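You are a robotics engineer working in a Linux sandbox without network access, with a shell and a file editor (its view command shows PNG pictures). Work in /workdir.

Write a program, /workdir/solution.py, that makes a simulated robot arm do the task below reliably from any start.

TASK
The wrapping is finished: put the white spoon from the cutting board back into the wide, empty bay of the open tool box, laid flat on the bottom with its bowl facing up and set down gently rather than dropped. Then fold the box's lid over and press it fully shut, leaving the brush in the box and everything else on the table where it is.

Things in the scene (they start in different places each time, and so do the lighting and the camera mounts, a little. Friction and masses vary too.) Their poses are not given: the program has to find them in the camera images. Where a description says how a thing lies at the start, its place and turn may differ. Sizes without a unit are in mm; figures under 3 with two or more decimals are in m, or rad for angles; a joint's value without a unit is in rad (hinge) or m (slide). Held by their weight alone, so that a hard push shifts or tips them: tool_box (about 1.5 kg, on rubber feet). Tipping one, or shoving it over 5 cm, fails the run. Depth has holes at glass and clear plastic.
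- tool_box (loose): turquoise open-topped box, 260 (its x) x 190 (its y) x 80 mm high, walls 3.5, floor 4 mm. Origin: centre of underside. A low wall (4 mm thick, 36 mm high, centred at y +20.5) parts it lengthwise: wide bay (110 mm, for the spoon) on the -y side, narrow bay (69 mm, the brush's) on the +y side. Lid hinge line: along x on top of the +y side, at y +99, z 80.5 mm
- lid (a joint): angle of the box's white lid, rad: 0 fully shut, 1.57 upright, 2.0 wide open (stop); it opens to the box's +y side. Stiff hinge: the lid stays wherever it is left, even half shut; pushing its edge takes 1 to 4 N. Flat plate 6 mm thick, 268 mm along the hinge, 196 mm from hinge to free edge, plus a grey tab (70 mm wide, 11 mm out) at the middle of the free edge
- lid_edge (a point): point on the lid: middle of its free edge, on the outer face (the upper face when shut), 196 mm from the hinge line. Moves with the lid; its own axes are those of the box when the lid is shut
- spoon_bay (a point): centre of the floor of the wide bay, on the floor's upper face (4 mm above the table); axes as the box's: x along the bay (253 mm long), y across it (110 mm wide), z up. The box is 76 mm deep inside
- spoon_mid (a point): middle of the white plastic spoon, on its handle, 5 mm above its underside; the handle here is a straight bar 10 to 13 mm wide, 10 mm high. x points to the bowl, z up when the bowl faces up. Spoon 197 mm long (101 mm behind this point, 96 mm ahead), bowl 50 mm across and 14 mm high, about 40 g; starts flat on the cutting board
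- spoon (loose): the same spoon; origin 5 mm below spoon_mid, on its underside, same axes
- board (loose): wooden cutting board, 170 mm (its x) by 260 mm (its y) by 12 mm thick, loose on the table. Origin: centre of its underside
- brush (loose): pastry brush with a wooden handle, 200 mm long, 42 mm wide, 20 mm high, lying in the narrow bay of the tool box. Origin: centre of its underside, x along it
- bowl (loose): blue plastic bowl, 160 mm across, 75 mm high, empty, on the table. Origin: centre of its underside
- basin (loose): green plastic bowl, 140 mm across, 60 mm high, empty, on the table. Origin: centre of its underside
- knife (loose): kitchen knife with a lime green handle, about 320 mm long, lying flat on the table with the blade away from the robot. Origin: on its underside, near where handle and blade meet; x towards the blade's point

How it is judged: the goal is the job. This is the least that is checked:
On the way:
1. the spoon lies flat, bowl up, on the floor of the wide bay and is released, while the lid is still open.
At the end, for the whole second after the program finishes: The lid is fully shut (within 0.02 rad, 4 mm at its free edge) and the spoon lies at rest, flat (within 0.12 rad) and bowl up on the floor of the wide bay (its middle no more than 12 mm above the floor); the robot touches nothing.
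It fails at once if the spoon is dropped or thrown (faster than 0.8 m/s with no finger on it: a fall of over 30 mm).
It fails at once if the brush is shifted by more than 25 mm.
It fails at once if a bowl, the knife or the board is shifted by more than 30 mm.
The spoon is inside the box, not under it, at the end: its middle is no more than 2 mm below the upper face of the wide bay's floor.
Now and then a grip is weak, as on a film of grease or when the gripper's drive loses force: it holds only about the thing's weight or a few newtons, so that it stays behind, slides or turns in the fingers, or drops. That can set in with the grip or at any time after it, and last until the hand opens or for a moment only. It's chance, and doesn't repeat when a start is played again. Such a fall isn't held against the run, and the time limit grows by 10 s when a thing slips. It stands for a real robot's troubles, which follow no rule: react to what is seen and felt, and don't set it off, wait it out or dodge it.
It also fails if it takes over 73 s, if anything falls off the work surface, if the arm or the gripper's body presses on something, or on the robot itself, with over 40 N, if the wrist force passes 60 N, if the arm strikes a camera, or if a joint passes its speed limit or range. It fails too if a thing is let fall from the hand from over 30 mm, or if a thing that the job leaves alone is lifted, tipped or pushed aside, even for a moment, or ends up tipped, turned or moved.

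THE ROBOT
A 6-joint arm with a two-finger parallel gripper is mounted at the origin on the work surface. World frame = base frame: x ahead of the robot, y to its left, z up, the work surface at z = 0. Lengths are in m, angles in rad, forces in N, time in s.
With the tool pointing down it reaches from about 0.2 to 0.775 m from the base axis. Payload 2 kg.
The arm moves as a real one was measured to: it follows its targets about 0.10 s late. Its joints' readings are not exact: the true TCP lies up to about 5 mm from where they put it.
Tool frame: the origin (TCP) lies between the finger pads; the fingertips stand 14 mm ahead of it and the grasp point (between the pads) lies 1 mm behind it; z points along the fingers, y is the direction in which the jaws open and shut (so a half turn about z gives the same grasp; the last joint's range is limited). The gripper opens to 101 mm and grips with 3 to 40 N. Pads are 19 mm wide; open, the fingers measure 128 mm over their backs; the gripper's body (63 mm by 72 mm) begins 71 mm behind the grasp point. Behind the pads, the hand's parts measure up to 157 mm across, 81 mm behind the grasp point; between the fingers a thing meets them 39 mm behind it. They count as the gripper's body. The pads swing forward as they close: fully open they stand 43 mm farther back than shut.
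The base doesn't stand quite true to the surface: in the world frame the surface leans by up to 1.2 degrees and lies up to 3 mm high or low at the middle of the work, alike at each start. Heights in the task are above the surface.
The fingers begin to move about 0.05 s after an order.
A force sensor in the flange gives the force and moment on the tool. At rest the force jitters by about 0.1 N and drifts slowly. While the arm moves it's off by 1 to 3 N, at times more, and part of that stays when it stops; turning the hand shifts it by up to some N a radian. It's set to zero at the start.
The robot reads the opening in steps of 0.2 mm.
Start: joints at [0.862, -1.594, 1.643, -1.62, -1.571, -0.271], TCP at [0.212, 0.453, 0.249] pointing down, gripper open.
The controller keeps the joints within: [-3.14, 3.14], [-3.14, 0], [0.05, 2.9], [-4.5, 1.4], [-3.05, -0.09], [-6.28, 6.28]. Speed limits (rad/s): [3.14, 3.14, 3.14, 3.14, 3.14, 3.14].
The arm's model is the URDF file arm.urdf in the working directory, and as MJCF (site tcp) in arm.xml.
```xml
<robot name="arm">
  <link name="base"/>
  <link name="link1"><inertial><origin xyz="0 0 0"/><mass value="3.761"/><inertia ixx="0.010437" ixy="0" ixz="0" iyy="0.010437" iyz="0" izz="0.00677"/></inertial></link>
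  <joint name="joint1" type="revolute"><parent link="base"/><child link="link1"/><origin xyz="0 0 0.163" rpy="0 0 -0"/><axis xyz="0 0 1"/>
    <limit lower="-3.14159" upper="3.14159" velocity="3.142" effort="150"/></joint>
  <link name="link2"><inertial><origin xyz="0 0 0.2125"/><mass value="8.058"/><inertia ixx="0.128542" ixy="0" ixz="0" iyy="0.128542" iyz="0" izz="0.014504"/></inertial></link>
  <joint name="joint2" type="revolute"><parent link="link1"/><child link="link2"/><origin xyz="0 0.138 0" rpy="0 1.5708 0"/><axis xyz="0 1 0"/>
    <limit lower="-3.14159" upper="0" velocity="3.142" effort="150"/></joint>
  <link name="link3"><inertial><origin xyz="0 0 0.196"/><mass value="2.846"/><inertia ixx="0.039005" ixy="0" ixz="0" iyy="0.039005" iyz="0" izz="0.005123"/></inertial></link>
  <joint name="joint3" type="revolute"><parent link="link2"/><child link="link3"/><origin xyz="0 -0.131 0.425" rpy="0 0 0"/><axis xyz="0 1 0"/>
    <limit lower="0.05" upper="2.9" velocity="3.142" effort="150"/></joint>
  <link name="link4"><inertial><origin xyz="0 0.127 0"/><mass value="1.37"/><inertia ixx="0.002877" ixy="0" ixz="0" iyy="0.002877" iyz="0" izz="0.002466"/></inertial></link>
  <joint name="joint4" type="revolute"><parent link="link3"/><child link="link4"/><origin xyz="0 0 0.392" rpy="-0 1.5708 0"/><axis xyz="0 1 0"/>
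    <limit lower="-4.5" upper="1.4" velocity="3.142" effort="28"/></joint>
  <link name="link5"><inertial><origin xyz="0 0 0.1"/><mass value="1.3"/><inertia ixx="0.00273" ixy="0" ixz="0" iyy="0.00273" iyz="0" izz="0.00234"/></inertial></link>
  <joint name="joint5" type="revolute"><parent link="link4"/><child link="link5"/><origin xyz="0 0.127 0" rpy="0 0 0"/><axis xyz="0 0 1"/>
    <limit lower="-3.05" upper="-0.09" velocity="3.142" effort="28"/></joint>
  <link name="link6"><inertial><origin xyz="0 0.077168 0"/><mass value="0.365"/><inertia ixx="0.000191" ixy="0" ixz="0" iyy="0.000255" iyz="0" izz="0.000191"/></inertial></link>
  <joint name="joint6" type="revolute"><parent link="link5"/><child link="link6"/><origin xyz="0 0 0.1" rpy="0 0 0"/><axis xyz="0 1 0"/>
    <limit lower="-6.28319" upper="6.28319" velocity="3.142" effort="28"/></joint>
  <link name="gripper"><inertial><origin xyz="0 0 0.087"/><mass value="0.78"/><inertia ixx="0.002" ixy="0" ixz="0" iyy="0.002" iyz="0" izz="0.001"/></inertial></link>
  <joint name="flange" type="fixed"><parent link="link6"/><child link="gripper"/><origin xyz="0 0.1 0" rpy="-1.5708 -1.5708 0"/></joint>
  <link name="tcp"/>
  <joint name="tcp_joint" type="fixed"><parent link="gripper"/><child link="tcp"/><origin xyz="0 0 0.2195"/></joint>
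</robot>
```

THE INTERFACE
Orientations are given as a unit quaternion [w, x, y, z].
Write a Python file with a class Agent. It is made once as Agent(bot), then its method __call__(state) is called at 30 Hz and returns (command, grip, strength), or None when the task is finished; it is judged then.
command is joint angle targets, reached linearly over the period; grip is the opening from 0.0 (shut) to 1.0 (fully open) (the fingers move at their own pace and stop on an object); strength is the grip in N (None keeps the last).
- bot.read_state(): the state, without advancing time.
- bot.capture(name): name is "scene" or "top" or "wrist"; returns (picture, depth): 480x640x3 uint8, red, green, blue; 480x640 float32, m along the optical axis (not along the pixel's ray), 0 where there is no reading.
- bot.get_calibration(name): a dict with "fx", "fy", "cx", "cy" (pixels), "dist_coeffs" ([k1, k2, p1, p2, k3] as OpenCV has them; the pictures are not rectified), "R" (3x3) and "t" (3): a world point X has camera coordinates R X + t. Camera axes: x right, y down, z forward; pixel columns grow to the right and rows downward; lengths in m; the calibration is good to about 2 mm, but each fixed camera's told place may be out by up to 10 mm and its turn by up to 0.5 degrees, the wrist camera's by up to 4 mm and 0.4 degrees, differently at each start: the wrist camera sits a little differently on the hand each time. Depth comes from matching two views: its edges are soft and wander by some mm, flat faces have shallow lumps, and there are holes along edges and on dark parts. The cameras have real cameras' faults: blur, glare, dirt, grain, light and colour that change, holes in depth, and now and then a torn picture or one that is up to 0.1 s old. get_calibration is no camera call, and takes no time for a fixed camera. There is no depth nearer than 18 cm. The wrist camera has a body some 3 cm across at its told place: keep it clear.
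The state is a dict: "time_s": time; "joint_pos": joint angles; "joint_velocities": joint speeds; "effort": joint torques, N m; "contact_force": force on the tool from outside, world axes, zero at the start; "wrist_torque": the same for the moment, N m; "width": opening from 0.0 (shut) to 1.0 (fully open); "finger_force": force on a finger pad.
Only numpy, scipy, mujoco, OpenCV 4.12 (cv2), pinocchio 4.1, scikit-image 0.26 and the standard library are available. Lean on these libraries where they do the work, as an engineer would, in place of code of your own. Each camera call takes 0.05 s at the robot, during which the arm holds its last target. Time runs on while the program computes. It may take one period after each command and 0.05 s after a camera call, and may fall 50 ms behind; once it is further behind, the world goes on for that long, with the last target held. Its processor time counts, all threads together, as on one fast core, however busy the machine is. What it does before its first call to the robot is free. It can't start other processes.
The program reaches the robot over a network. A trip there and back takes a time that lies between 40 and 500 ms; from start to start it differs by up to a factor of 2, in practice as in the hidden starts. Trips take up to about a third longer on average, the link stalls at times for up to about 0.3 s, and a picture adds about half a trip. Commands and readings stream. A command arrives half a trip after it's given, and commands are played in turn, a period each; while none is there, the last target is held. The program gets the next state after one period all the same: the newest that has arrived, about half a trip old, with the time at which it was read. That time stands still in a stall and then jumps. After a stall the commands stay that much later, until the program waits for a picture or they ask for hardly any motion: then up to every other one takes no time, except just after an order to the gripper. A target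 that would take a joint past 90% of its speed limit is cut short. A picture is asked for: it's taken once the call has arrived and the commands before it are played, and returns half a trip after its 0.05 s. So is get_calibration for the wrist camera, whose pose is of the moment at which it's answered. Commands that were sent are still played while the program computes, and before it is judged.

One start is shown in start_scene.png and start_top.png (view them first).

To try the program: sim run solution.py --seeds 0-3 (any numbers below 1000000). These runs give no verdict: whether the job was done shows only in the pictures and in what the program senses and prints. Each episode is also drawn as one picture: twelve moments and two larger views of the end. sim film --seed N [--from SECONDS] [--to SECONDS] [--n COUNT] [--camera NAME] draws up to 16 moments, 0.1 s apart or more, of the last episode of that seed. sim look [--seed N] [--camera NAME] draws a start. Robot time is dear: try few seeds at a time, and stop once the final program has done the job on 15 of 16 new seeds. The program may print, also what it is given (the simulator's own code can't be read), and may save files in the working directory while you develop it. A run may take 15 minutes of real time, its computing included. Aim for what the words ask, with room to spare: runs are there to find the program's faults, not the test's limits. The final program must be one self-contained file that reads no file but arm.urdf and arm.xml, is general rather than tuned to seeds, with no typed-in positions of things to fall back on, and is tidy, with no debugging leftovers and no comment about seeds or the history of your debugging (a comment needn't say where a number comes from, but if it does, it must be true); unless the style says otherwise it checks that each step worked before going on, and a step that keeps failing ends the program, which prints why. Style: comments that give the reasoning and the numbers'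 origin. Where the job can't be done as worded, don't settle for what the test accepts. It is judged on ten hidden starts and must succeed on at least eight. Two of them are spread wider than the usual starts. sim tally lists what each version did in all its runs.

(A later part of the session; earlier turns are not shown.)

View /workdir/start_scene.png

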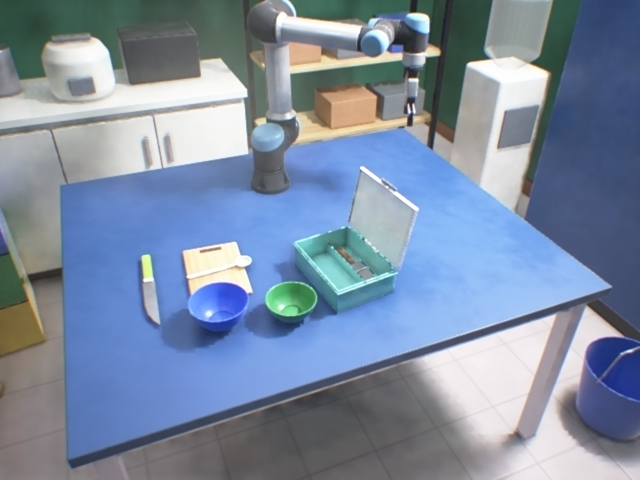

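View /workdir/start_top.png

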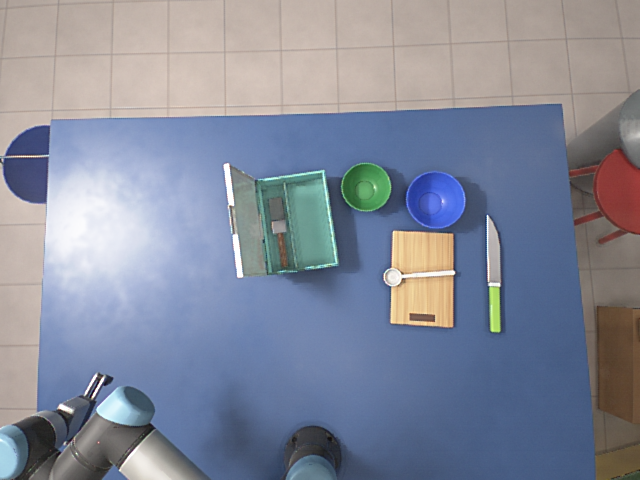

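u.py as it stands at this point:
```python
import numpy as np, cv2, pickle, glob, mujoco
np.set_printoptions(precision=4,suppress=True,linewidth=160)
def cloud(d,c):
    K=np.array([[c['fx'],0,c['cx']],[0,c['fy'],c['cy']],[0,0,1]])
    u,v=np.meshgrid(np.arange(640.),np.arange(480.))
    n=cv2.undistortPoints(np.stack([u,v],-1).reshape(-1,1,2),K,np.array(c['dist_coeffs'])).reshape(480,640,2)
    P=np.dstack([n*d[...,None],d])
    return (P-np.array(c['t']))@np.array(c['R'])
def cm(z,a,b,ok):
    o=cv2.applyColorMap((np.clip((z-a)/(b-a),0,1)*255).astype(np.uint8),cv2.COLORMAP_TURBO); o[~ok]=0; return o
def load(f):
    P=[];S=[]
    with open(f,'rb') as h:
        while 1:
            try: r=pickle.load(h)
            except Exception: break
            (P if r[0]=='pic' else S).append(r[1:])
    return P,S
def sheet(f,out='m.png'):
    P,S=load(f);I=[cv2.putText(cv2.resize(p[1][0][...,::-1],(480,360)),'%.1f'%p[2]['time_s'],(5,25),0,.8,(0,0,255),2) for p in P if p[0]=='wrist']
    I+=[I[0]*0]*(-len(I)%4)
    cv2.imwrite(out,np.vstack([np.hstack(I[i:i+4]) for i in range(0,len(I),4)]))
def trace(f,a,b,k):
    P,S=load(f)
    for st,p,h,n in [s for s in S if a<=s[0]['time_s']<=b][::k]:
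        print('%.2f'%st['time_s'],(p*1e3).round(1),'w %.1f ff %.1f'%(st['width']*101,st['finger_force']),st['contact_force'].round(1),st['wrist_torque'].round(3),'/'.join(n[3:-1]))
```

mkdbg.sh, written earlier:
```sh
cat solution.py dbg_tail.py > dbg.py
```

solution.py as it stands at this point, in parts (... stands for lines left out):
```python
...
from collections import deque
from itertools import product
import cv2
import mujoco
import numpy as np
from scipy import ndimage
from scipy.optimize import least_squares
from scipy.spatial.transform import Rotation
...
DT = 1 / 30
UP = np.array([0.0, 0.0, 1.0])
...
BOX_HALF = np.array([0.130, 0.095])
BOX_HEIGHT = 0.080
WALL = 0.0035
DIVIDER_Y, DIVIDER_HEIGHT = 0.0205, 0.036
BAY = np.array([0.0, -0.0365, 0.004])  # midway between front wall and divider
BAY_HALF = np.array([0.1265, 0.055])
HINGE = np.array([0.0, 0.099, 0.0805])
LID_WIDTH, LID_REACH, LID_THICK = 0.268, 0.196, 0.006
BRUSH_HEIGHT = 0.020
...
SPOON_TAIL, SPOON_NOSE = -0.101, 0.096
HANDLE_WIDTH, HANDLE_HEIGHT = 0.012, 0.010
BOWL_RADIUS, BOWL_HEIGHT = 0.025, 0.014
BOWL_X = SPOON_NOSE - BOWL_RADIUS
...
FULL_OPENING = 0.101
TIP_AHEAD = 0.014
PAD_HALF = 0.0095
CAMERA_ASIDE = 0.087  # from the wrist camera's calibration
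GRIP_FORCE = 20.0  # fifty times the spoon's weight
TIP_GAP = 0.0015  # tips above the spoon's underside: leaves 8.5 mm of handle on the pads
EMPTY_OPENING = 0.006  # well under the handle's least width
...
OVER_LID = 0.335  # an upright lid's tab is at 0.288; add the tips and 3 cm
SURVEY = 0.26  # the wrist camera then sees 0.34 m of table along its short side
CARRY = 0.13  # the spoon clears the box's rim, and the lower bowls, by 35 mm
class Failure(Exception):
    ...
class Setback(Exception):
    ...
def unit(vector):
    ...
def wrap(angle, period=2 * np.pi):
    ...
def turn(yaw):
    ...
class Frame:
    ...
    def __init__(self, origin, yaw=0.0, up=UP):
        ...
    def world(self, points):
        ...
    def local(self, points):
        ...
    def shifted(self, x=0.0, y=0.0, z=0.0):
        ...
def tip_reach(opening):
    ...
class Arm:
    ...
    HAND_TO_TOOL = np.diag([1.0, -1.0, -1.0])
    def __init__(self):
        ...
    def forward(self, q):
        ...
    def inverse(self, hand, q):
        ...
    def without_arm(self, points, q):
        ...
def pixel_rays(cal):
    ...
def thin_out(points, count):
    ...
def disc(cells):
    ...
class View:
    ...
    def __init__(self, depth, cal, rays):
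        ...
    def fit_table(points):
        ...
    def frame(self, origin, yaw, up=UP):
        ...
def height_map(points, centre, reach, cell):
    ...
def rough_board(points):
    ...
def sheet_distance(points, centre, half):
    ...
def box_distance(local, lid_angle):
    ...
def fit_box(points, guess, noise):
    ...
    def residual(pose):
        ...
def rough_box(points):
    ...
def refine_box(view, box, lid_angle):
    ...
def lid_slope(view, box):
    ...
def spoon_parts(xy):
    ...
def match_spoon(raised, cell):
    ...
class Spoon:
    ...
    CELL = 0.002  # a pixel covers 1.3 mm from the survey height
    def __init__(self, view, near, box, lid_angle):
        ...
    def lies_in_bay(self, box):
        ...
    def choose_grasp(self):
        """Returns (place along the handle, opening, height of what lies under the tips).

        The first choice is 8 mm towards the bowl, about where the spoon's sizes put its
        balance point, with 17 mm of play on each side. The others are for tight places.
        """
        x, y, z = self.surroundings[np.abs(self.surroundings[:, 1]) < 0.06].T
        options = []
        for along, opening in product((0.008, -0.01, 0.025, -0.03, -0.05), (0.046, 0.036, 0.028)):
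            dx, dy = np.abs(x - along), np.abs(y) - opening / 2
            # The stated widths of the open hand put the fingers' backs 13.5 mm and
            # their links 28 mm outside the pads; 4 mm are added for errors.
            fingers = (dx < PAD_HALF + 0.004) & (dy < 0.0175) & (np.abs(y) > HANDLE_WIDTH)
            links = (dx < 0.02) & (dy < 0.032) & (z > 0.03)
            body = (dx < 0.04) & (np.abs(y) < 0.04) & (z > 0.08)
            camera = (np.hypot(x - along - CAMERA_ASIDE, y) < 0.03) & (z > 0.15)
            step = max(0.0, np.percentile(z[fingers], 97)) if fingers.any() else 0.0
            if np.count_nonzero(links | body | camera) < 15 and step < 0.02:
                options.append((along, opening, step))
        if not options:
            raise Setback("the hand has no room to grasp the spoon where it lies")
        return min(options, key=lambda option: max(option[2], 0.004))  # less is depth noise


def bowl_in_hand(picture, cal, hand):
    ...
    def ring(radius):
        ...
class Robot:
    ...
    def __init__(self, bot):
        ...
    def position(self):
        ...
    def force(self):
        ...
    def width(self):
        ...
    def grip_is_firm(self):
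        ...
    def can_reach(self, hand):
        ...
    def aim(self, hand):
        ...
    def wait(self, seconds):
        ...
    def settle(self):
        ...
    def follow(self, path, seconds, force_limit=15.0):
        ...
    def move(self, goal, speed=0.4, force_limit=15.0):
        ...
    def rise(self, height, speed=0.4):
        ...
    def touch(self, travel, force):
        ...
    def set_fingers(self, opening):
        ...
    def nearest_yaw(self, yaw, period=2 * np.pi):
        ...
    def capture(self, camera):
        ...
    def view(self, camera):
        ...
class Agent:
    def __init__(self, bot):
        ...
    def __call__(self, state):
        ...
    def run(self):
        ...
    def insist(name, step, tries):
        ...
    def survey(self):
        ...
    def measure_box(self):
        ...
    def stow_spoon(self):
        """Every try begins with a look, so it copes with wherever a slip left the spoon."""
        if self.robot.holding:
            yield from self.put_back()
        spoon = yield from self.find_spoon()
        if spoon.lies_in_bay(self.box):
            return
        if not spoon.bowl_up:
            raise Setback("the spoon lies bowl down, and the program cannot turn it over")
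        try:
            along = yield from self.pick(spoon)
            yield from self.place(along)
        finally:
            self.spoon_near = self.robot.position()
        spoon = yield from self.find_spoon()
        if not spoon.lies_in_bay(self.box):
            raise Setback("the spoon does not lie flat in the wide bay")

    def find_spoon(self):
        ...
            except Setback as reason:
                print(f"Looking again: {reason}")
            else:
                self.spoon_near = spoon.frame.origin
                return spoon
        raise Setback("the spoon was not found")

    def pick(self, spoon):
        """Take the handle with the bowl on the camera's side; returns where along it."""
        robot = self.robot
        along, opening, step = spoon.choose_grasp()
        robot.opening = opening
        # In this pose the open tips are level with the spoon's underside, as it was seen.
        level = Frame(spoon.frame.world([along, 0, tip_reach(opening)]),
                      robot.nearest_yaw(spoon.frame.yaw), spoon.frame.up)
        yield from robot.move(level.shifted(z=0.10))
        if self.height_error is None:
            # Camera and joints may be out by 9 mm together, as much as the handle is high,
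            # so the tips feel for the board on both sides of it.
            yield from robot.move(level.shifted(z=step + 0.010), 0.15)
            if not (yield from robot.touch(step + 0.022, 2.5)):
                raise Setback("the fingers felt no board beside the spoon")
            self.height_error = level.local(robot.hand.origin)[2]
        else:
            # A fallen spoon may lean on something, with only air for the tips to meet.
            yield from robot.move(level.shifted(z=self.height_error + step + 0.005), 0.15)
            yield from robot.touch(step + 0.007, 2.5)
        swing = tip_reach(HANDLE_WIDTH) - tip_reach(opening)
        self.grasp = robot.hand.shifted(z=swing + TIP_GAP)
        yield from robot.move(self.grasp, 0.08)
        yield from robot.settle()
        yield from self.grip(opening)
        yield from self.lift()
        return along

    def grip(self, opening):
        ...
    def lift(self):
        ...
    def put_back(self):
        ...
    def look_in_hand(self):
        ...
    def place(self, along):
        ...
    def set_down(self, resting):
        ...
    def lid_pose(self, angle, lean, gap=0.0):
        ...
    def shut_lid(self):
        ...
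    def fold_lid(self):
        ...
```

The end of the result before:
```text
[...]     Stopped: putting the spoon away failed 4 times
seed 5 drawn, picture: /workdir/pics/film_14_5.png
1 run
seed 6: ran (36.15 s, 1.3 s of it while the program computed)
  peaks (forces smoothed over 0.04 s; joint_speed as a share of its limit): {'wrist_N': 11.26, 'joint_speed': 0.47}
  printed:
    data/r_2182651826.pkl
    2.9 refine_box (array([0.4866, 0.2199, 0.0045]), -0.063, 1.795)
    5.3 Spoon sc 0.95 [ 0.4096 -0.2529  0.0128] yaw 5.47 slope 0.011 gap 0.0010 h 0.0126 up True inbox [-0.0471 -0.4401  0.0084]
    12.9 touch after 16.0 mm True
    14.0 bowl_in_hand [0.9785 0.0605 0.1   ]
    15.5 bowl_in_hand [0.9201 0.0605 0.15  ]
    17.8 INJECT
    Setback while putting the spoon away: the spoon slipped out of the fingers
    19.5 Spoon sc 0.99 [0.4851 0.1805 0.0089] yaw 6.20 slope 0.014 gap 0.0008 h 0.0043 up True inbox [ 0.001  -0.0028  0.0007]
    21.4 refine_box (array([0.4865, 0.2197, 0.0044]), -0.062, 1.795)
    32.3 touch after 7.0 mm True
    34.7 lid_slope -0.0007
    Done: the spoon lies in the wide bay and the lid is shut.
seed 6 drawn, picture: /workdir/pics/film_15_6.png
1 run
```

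```bash
cd /workdir; python3 -c "
from u import *
f='data/r_2182425182.pkl';sheet(f);trace(f,16.2,17,1)"
```

View /workdir/m.png

```text
16.20 [529.  -31.1 130.3] w 11.8 ff 17.8 [ 1.1 -0.9 -1.7] [-0.061 -0.081 -0.006] place/move/follow
16.23 [528.9 -19.4 130.3] w 11.8 ff 17.8 [ 0.9  0.2 -2.2] [-0.09  -0.093  0.013] place/move/follow
16.27 [528.7  -7.8 130.3] w 11.8 ff 17.8 [ 2.1 -1.3  0.1] [-0.055 -0.05   0.011] place/move/follow
16.30 [528.6   3.8 130.3] w 11.8 ff 17.8 [ 2.9 -1.6  0.1] [-0.062 -0.052 -0.009] place/move/follow
16.33 [528.5  15.3 130.4] w 11.8 ff 17.8 [ 0.8 -1.   0.3] [-0.117 -0.111  0.036] place/move/follow
16.37 [528.3  26.6 130.4] w 11.8 ff 17.8 [ 1.6  0.5 -0.3] [-0.063 -0.089  0.01 ] place/move/follow
16.40 [528.2  37.8 130.4] w 11.8 ff 17.8 [ 1.6 -2.4 -0.5] [-0.052 -0.074  0.006] place/move/follow
16.43 [528.1  48.7 130.4] w 11.8 ff 17.8 [ 2.9 -1.2 -1.9] [-0.057 -0.077 -0.012] place/move/follow
16.47 [527.9  59.4 130.4] w 11.8 ff 17.8 [ 4.2  0.  -0. ] [-0.065 -0.136 -0.003] place/move/follow
16.50 [527.8  69.7 130.4] w 11.8 ff 17.8 [2.4 0.1 0.2] [-0.064 -0.107 -0.025] place/move/follow
16.53 [527.7  79.8 130.4] w 11.8 ff 17.8 [ 1.8  0.3 -1.6] [-0.005 -0.124 -0.017] place/move/follow
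16.57 [527.6  89.5 130.5] w 11.8 ff 17.8 [ 2.9  0.6 -3.1] [ 0.002 -0.071 -0.031] place/move/follow
16.60 [527.5  98.8 130.5] w 11.8 ff 17.8 [ 2.8  0.4 -3.6] [-0.006 -0.127 -0.029] place/move/follow
16.63 [527.4 107.7 130.5] w 12.5 ff 9.8 [ 0.6 -1.  -0.4] [ 0.    -0.055 -0.016] place/move/follow
16.67 [527.3 116.2 130.5] w 15.4 ff 0.0 [ 2.1 -0.7 -0.2] [-0.007 -0.137 -0.044] place/move/follow
16.70 [527.2 124.2 130.5] w 16.1 ff 0.0 [ 2.4 -1.1 -0. ] [-0.005 -0.119 -0.029] place/move/follow
16.73 [527.1 131.8 130.5] w 16.1 ff 0.0 [ 2.7 -0.5  0.2] [-0.017 -0.115 -0.015] place/move/follow
16.77 [527.  138.9 130.5] w 15.6 ff 0.0 [ 0.7 -0.3  1.6] [-0.034 -0.105 -0.009] place/move/follow
16.80 [526.9 145.5 130.5] w 12.1 ff 0.0 [-0.4  0.1  1.1] [ 0.017 -0.116 -0.035] place/move/follow
16.83 [526.9 151.6 130.5] w 8.0 ff 0.0 [ 2.  -1.5  0.1] [ 0.008 -0.114 -0.044] place/move/follow
16.87 [526.9 151.5 130.6] w 3.8 ff 0.0 [ 1.6 -1.3 -0.7] [-0.026 -0.122 -0.019] find_spoon/move/follow
16.90 [526.9 151.3 131.1] w 0.4 ff 0.0 [ 2.9 -0.7 -0.3] [ 0.042 -0.113 -0.07 ] find_spoon/move/follow
16.93 [526.9 150.8 132.4] w 0.0 ff 0.0 [ 2.8 -1.   1.1] [ 0.012 -0.114 -0.05 ] find_spoon/move/follow
16.97 [526.9 149.9 134.7] w 0.0 ff 0.0 [ 4.3 -0.2  1.4] [ 0.012 -0.142 -0.059] find_spoon/move/follow
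17.00 [526.9 148.5 138.1] w -0.0 ff 0.0 [3.6 0.3 2.4] [ 0.021 -0.103 -0.029] find_spoon/move/follow
```

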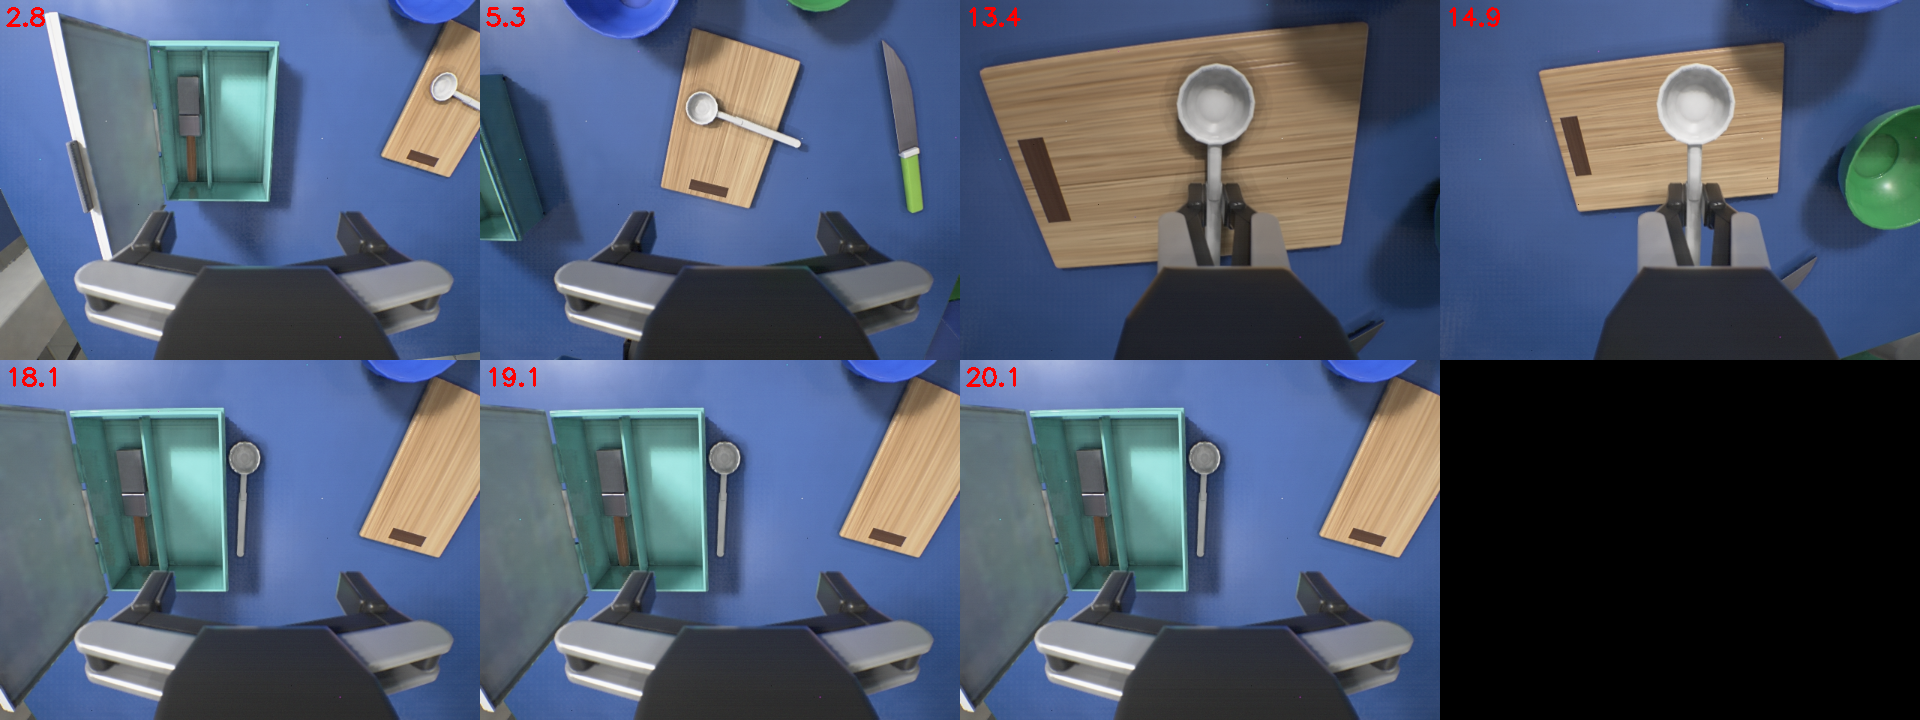

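```bash
cd /workdir; python3 - <<'E'
s=open('solution.py').read()
def R(a,b):
    global s
    assert s.count(a)==1,a
    s=s.replace(a,b)
R('''"""Returns (place along the handle, opening, height of what lies under the tips).''','''"""(Place along the handle, opening, height of what lies under the tips), or None.''')
R('''        if not options:
            raise Setback("the hand has no room to grasp the spoon where it lies")
        return min(options, key=lambda option: max(option[2], 0.004))  # less is depth noise
''','''        # A step of under 4 mm is only noise in the depth.
        return min(options, key=lambda option: max(option[2], 0.004), default=None)

    def way_out(self, distance):
        """The heading, in the spoon's frame, that draws its bowl freely into most room."""
        x, y, z = self.surroundings.T
        own = ((np.hypot(x - BOWL_X, y) < BOWL_RADIUS + 0.006)
               | (np.abs(x) < 0.11) & (np.abs(y) < HANDLE_WIDTH)) & (z < BOWL_HEIGHT + 0.005)
        things = self.surroundings[(z > 0.006) & ~own] - [BOWL_X, 0, 0]
        options = []
        for heading in np.radians([-90, -65, -40, -15, 15, 40, 65, 90]):
            ahead, aside, high = (things @ turn(heading)).T
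            swept = (ahead > 0) & (ahead < distance + BOWL_RADIUS) & (np.abs(aside) < 0.022)
            hand = (np.abs(ahead) < 0.018) & (np.abs(aside) < 0.032) & (high > 0.03)
            if np.count_nonzero(swept | hand) < 15:
                room = np.hypot(ahead - distance, aside)[high > 0.03].min(initial=1.0)
                options.append((room, heading))
        if not (self.flat and options):
            raise Setback("the hand has no room to get at the spoon where it lies")
        return max(options)[1]
''')
R('''        try:
            along = yield from self.pick''','''        if spoon.choose_grasp() is None:
            yield from self.draw_clear(spoon)
            raise Setback("the spoon had to be drawn clear first")
        try:
            along = yield from self.pick''')
R('''    def pick(self''','''    def draw_clear(self, spoon):
        """Hook the shut tips into the bowl of a spoon that fell against something, and pull."""
        robot = self.robot
        distance = 0.08  # the handle's middle follows by about half, the hand's half width
        heading = spoon.frame.yaw + spoon.way_out(distance)
        robot.opening = 0.0
        height = BOWL_HEIGHT + TIP_AHEAD + (self.height_error or 0.0)
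        # The hand's narrow side faces what the spoon lies against.
        rim = Frame(spoon.frame.world([BOWL_X, 0, height]), robot.nearest_yaw(heading),
                    spoon.frame.up)
        yield from robot.move(rim.shifted(z=0.10))
        yield from robot.move(rim.shifted(z=0.004), 0.15)
        yield from robot.touch(BOWL_HEIGHT + 0.004, 2.5)
        yield from robot.move(robot.hand.shifted(z=TIP_GAP))
        yield from robot.settle()
        yield from robot.move(robot.hand.shifted(x=distance), 0.12, 6.0)

    def pick(self''')
open('solution.py','w').write(s)
E
sh mkdbg.sh; python3 -c "
from u import *; from solution import *
for f in sorted(glob.glob('data/r_*')):
    P,S=load(f);print(f,min(s[0]['finger_force'] for s in S if s[2]))
P,S=load('data/r_2182425182.pkl')
for n,(im,d,c),st,h,b,l,near in P[-3:]:
    s=Spoon(View(d,c,pixel_rays(c)),near,Frame(b['origin'],b['yaw'],b['up']),l);print(s.choose_grasp(),s.way_out(.08))
" && (cat dbg.py; echo "YDROP=-0.27"; cat inj.py) > injA.py && sim run injA.py --seeds 5
```

```text
data/r_2172568941.pkl 18.520094454288483
data/r_2177245898.pkl 17.61646270751953
data/r_2177245899.pkl 18.17540556192398
data/r_2177245900.pkl 17.85668581724167
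data/r_2177245908.pkl 18.313548266887665
data/r_2177610900.pkl 17.50612109899521
data/r_2177613100.pkl 17.764555513858795
data/r_2182425182.pkl 0.0
data/r_2182651826.pkl 0.0
None -1.5707963267948966
None -1.5707963267948966
None -1.5707963267948966
seed 5: ran (50.74 s, 1.86 s of it while the program computed)
  peaks (forces smoothed over 0.04 s; joint_speed as a share of its limit): {'wrist_N': 11.46, 'joint_speed': 0.54}
  printed:
    data/r_2186540033.pkl
    2.8 refine_box (array([0.5233, 0.2251, 0.0008]), -0.104, 1.602)
    5.3 Spoon sc 0.98 [ 0.5292 -0.2544  0.0104] yaw 1.10 slope 0.014 gap 0.0013 h 0.0129 up True inbox [ 0.0559 -0.4397  0.0071]
    12.3 touch after 11.8 mm True
    13.4 bowl_in_hand [0.9974 0.0635 0.15  ]
    14.9 bowl_in_hand [0.9914 0.0635 0.15  ]
    16.5 INJECT
    Setback while putting the spoon away: the spoon slipped out of the fingers
    18.2 Spoon sc 0.99 [0.5256 0.0869 0.0005] yaw 0.17 slope 0.016 gap 0.0010 h -0.0000 up True inbox [ 0.0167 -0.1007 -0.0039]
    23.0 touch after 5.7 mm True
    24.0 bowl_in_hand [0.784  0.1025 0.05  ]
    25.5 bowl_in_hand [0.7648 0.1025 0.05  ]
    26.8 bowl_in_hand [0.7552 0.1025 0.05  ]
    31.7 touch after 9.2 mm True
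    33.9 Spoon sc 1.00 [0.5191 0.1869 0.005 ] yaw 6.18 slope 0.004 gap 0.0008 h 0.0029 up True inbox [-0.0002 -0.0019  0.0003]
    36.0 refine_box (array([0.5232, 0.225 , 0.0007]), -0.104, 1.601)
    46.8 touch after 6.8 mm True
    49.2 lid_slope -0.0021
    Done: the spoon lies in the wide bay and the lid is shut.
seed 5 drawn, picture: /workdir/pics/film_16_5.png
1 run
```

```bash
cd /workdir; (cat dbg.py; echo "YDROP=-0.235"; cat inj.py) > injA.py
(cat dbg.py; cat <<'E'
_B=Agent
class Agent(_B):
    n=0
    def __call__(s,st):
        r=super().__call__(st)
        if r is None: return r
        if s.n==0 and s.robot.holding: s.n=1;print(T(),'INJECT')
        if s.n==1 and not s.robot.holding: s.n=2
        return (r[0],r[1],3.0) if s.n==1 else r
E
) > injC.py; sim run injA.py --seeds 0; sim run injC.py --seeds 9
```

```text
seed 0: ran (50.43 s, 1.73 s of it while the program computed)
  peaks (forces smoothed over 0.04 s; joint_speed as a share of its limit): {'wrist_N': 11.74, 'joint_speed': 0.35}
  printed:
    data/r_2188254309.pkl
    3.0 refine_box (array([0.5029, 0.1465, 0.0007]), -0.208, 1.751)
    5.0 Spoon sc 0.98 [ 0.4522 -0.2354  0.01  ] yaw 6.03 slope 0.012 gap 0.0013 h 0.0127 up True inbox [ 0.0292 -0.3474  0.0101]
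    11.7 touch after 11.8 mm True
    12.8 bowl_in_hand [ 0.9931  0.0635 -0.    ]
    14.3 bowl_in_hand [ 0.8221  0.0635 -0.    ]
    15.5 INJECT
    Setback while putting the spoon away: the spoon slipped out of the fingers
    17.0 Spoon sc 0.95 [0.4848 0.0008 0.0005] yaw 5.97 slope 0.017 gap 0.0015 h 0.0007 up True inbox [ 0.0124 -0.1097 -0.0023]
    21.8 touch after 5.8 mm True
    22.8 bowl_in_hand [0.9998 0.0635 0.05  ]
    24.4 bowl_in_hand [0.9552 0.0635 0.05  ]
    25.6 bowl_in_hand [0.9242 0.0635 0.05  ]
    31.5 touch after 8.9 mm True
    33.7 Spoon sc 0.97 [0.4938 0.1109 0.0053] yaw 6.09 slope 0.008 gap 0.0009 h 0.0041 up True inbox [-0.0015 -0.0001  0.001 ]
    35.5 refine_box (array([0.5028, 0.1461, 0.0007]), -0.209, 1.753)
    46.4 touch after 6.9 mm True
    48.8 lid_slope -0.0003
    Done: the spoon lies in the wide bay and the lid is shut.
seed 0 drawn, picture: /workdir/pics/film_17_0.png
1 run
seed 9: ran (66.83 s, 1.65 s of it while the program computed)
  peaks (forces smoothed over 0.04 s; joint_speed as a share of its limit): {'wrist_N': 10.54, 'joint_speed': 0.54}
  printed:
    data/r_2188725513.pkl
    3.1 refine_box (array([0.599 , 0.1883, 0.0026]), 0.095, 1.596)
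    5.2 Spoon sc 1.00 [ 0.4748 -0.1927  0.0115] yaw 0.93 slope 0.013 gap 0.0017 h 0.0129 up True inbox [-0.1598 -0.3309  0.0079]
    11.7 touch after 12.9 mm True
    12.7 INJECT
    12.8 bowl_in_hand [0.9682 0.065  0.05  ]
    14.3 bowl_in_hand [0.9207 0.065  0.05  ]
    Setback while putting the spoon away: the grip has gone weak
    19.0 touch after 10.0 mm True
    21.4 Spoon sc 0.96 [ 0.477  -0.1918  0.0113] yaw 0.92 slope 0.006 gap 0.0010 h 0.0128 up True inbox [-0.1575 -0.3302  0.0077]
    26.1 touch after 5.6 mm True
    27.1 bowl_in_hand [0.9642 0.0635 0.05  ]
    28.6 bowl_in_hand [0.9342 0.0635 0.05  ]
    30.9 bowl_in_hand [0.9726 0.0635 0.05  ]
    35.3 touch after 8.6 mm True
    37.7 Spoon sc 1.00 [0.603  0.1489 0.0074] yaw 0.09 slope 0.014 gap 0.0008 h 0.0043 up True inbox [ 0.0002 -0.0031  0.0009]
    39.5 refine_box (array([0.5988, 0.1883, 0.0025]), 0.096, 1.595)
    Looking at the lid: the hand does not advance
    65.3 lid_slope -0.0012
    Done: the spoon lies in the wide bay and the lid is shut.
seed 9 drawn, picture: /workdir/pics/film_18_9.png
1 run
```

```bash
cd /workdir; python3 -c "
from u import *; from solution import *
A=Arm()
for f,a,b,k in [('data/r_2188725513.pkl',42,64,12),('data/r_2188254309.pkl',25.5,32,8)]:
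  P,S=load(f)
  for st,p,h,n in [s for s in S if a<s[0]['time_s']<b][::k]:
    print('%.1f'%st['time_s'],round(p[2]*1e3,2),((A.forward(st['joint_pos'])[0]-p)*1e3).round(2),st['contact_force'].round(1),round(st['finger_force'],1),n[-2])
"
```

```text
42.0 311.14 [ 0.12  0.03 21.85] [-0.5  0.5  1.1] 0.0 follow
42.4 264.4 [-0.19 -0.01  3.8 ] [ 0.1  2.3 -1.9] 0.0 follow
42.8 264.72 [-0.85  8.84 -0.24] [-0.1  1.4 -1. ] 0.0 follow
43.2 265.04 [-0.3   3.19 -0.06] [-0.3  3.3 -0.5] 1.2 follow
43.6 265.06 [-0.1   1.49  0.12] [-0.2  3.7  0.8] 1.1 follow
44.0 264.76 [-0.63  6.82  0.41] [-0.1  3.4  1.1] 1.1 follow
44.4 261.0 [-1.19 13.09  2.48] [-0.3  2.8  2. ] 1.1 follow
44.8 247.41 [-1.56 16.92  7.3 ] [-0.1  2.2  0.9] 1.0 follow
45.2 219.95 [-1.53 15.92 12.98] [-0.1  1.1  2.5] 0.9 follow
45.6 182.64 [-1.06 10.8  15.98] [-0.6  2.5  2.5] 0.7 follow
46.0 146.17 [-0.53  4.92 14.24] [ 0.2 -0.3  0.2] 0.6 follow
46.4 120.31 [-0.15  1.29  9.09] [-1.5 -0.2  0.1] 0.6 follow
46.8 108.52 [0.04 0.06 3.4 ] [-0.3 -0.1 -0.2] 0.5 follow
47.2 106.76 [ 0.07 -0.12  0.22] [0.3 0.1 1.3] 0.5 settle
47.6 105.5 [ 0.1  -0.13  0.6 ] [-0.1 -0.2  1.4] 0.5 touch
48.0 104.27 [ 0.09 -0.14  0.6 ] [ 0.  -0.1  1.2] 0.5 touch
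48.4 103.09 [ 0.1  -0.15  0.6 ] [-0.2  0.1  0.9] 0.5 touch
48.8 101.86 [ 0.09 -0.17  0.6 ] [-0.5 -0.4  1.2] 0.6 touch
49.2 100.69 [ 0.09 -0.17  0.6 ] [-0.4 -0.8  1. ] 0.6 touch
49.6 100.11 [ 0.2  -0.19  0.6 ] [-4.  -0.7  8.5] 4.4 touch
50.0 100.08 [ 0.19 -0.16  0.6 ] [-4.4 -1.   9.3] 4.8 touch
50.4 100.07 [ 0.2  -0.18  0.6 ] [-4.2 -0.8  9. ] 4.7 touch
50.8 100.07 [ 0.21 -0.18  0.6 ] [-4.4 -1.   9.4] 4.7 touch
51.2 100.08 [ 0.2 -0.2  0.6] [-4.3 -1.   9.3] 4.8 touch
51.6 100.09 [ 0.2  -0.18  0.6 ] [-4.2 -0.9  9.2] 4.7 touch
52.0 100.07 [ 0.18 -0.18  0.6 ] [-4.3 -1.   9.2] 4.7 touch
52.4 100.08 [ 0.2 -0.2  0.6] [-4.3 -1.1  9.3] 4.8 touch
52.8 100.09 [ 0.2 -0.2  0.6] [-4.3 -1.1  9.1] 4.7 touch
53.2 100.09 [ 0.2 -0.2  0.6] [-4.2 -1.   8.9] 4.7 touch
53.6 100.09 [ 0.2  -0.19  0.6 ] [-4.2 -0.9  9. ] 4.7 touch
54.0 100.07 [ 0.2  -0.18  0.6 ] [-4.3 -1.1  9. ] 4.8 touch
54.4 100.07 [ 0.2  -0.21  0.6 ] [-4.4 -1.1  9. ] 4.7 touch
54.8 100.07 [ 0.21 -0.19  0.6 ] [-4.5 -1.   9. ] 4.8 touch
55.2 100.1 [ 0.22 -0.19  0.6 ] [-4.3 -1.1  9. ] 4.7 touch
55.6 100.08 [ 0.2 -0.2  0.6] [-4.1 -1.3  9.1] 4.8 touch
56.0 100.09 [ 0.21 -0.19  0.6 ] [-4.  -1.   9.2] 4.7 touch
56.4 100.08 [ 0.2  -0.19  0.6 ] [-4.3 -0.7  9.1] 4.8 touch
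56.8 100.08 [ 0.2  -0.21  0.6 ] [-4.5 -1.   8.8] 4.7 touch
57.2 100.1 [ 0.21 -0.17  0.6 ] [-3.9 -0.9  9.1] 4.7 touch
57.6 100.1 [ 0.22 -0.21  0.6 ] [-4.3 -1.   9. ] 4.8 touch
58.0 100.05 [ 0.19 -0.21  0.6 ] [-4.  -1.   9.3] 4.8 touch
58.4 100.1 [ 0.22 -0.18  0.6 ] [-4.2 -0.9  9.3] 4.9 touch
58.8 100.08 [ 0.21 -0.2   0.6 ] [-4.4 -1.   9.4] 4.8 touch
59.2 100.05 [ 0.2  -0.22  0.6 ] [-4.1 -1.   9.2] 4.8 touch
59.6 100.06 [ 0.19 -0.19  0.6 ] [-4.4 -0.9  9.4] 4.8 touch
60.0 100.08 [ 0.21 -0.21  0.6 ] [-4.1 -0.7  9. ] 4.8 touch
60.4 100.08 [ 0.19 -0.2   0.6 ] [-4.3 -0.9  9.1] 4.7 touch
60.8 100.09 [ 0.21 -0.2   0.6 ] [-4.5 -0.8  9.6] 4.9 touch
61.2 100.08 [ 0.19 -0.19  0.6 ] [-4.2 -0.8  9.1] 4.7 touch
61.6 100.09 [ 0.21 -0.21  0.6 ] [-4.  -1.1  9.2] 4.8 touch
62.0 100.07 [ 0.19 -0.18  0.6 ] [-4.6 -1.2  9.3] 4.8 touch
62.4 100.09 [ 0.21 -0.2   0.6 ] [-4.2 -0.8  8.8] 4.7 touch
62.8 100.08 [ 0.19 -0.17  0.6 ] [-4.3 -0.9  9.2] 4.8 touch
63.2 100.07 [ 0.2 -0.2  0.6] [-4.2 -0.9  9.2] 4.8 touch
63.6 139.86 [  0.4   -2.53 -19.15] [-0.9  1.3 -0.5] 0.0 follow
25.5 129.77 [-0.12 -0.45 -0.05] [ 4.2 -5.2 -0.6] 17.6 settle
26.0 129.77 [ 0.43 -0.1  -0.06] [ 3.9 -5.5  0.2] 17.6 follow
26.2 127.26 [-0.01 -0.03  2.37] [ 4.2 -5.7 -0.1] 17.6 follow
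26.5 111.41 [-0.1  -0.14 11.96] [ 3.9 -5.   0.6] 17.6 follow
26.8 82.75 [-0.08 -0.24 20.14] [ 4.2 -5.8 -0.4] 17.6 follow
26.9 52.43 [-0.21 -0.4  33.76] [ 4.3 -4.5 -0.8] 17.6 follow
27.3 32.75 [ 0.02 -0.36 31.46] [ 5.1 -5.5 -1.5] 17.6 follow
27.6 27.79 [-0.18 -0.12 11.64] [ 4.3 -4.8 -0.3] 17.6 follow
27.8 27.78 [-0.12 -0.01  0.82] [ 3.6 -4.7 -0.6] 17.6 settle
28.1 27.03 [-0.02  0.    0.6 ] [ 4.2 -5.   0.1] 17.6 touch
28.4 26.08 [-0.03  0.01  0.6 ] [ 3.9 -4.9 -0. ] 17.6 touch
28.4 25.89 [-0.05 -0.01  0.6 ] [ 3.8 -4.8  0.2] 17.6 touch
28.9 25.26 [-0.05  0.01  0.6 ] [ 4.3 -5.2 -0.3] 17.6 touch
29.2 24.6 [-0.05 -0.01  0.6 ] [ 4.5 -5.5 -0.4] 17.6 touch
29.4 23.78 [-0.02 -0.01  0.6 ] [ 4.3 -5.3 -0.2] 17.6 touch
29.7 22.91 [-0.05 -0.    0.6 ] [ 4.7 -5.2 -1.1] 17.6 touch
30.0 22.04 [-0.06 -0.    0.6 ] [ 4.5 -4.4 -0.3] 17.6 touch
30.1 21.44 [-0.05 -0.    0.6 ] [ 4.2 -5.1 -0.1] 17.6 touch
30.5 20.83 [-0.04 -0.01  0.6 ] [ 4.9 -4.9 -0.3] 17.6 touch
30.8 20.18 [-0.03 -0.01  0.6 ] [ 4.3 -4.9  0.1] 17.6 touch
31.0 19.4 [-0.03 -0.    0.6 ] [ 4.3 -5.3  0.1] 17.6 touch
31.3 18.59 [-0.05 -0.    0.6 ] [ 4.7 -4.9  0.1] 17.6 touch
31.6 18.89 [ 0.02  0.01 -0.09] [-0.5 -5.5 11.1] 18.9 wait
31.8 18.89 [ 0.01 -0.    0.02] [ 4.7 -5.1  0.6] 0.0 set_fingers
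```

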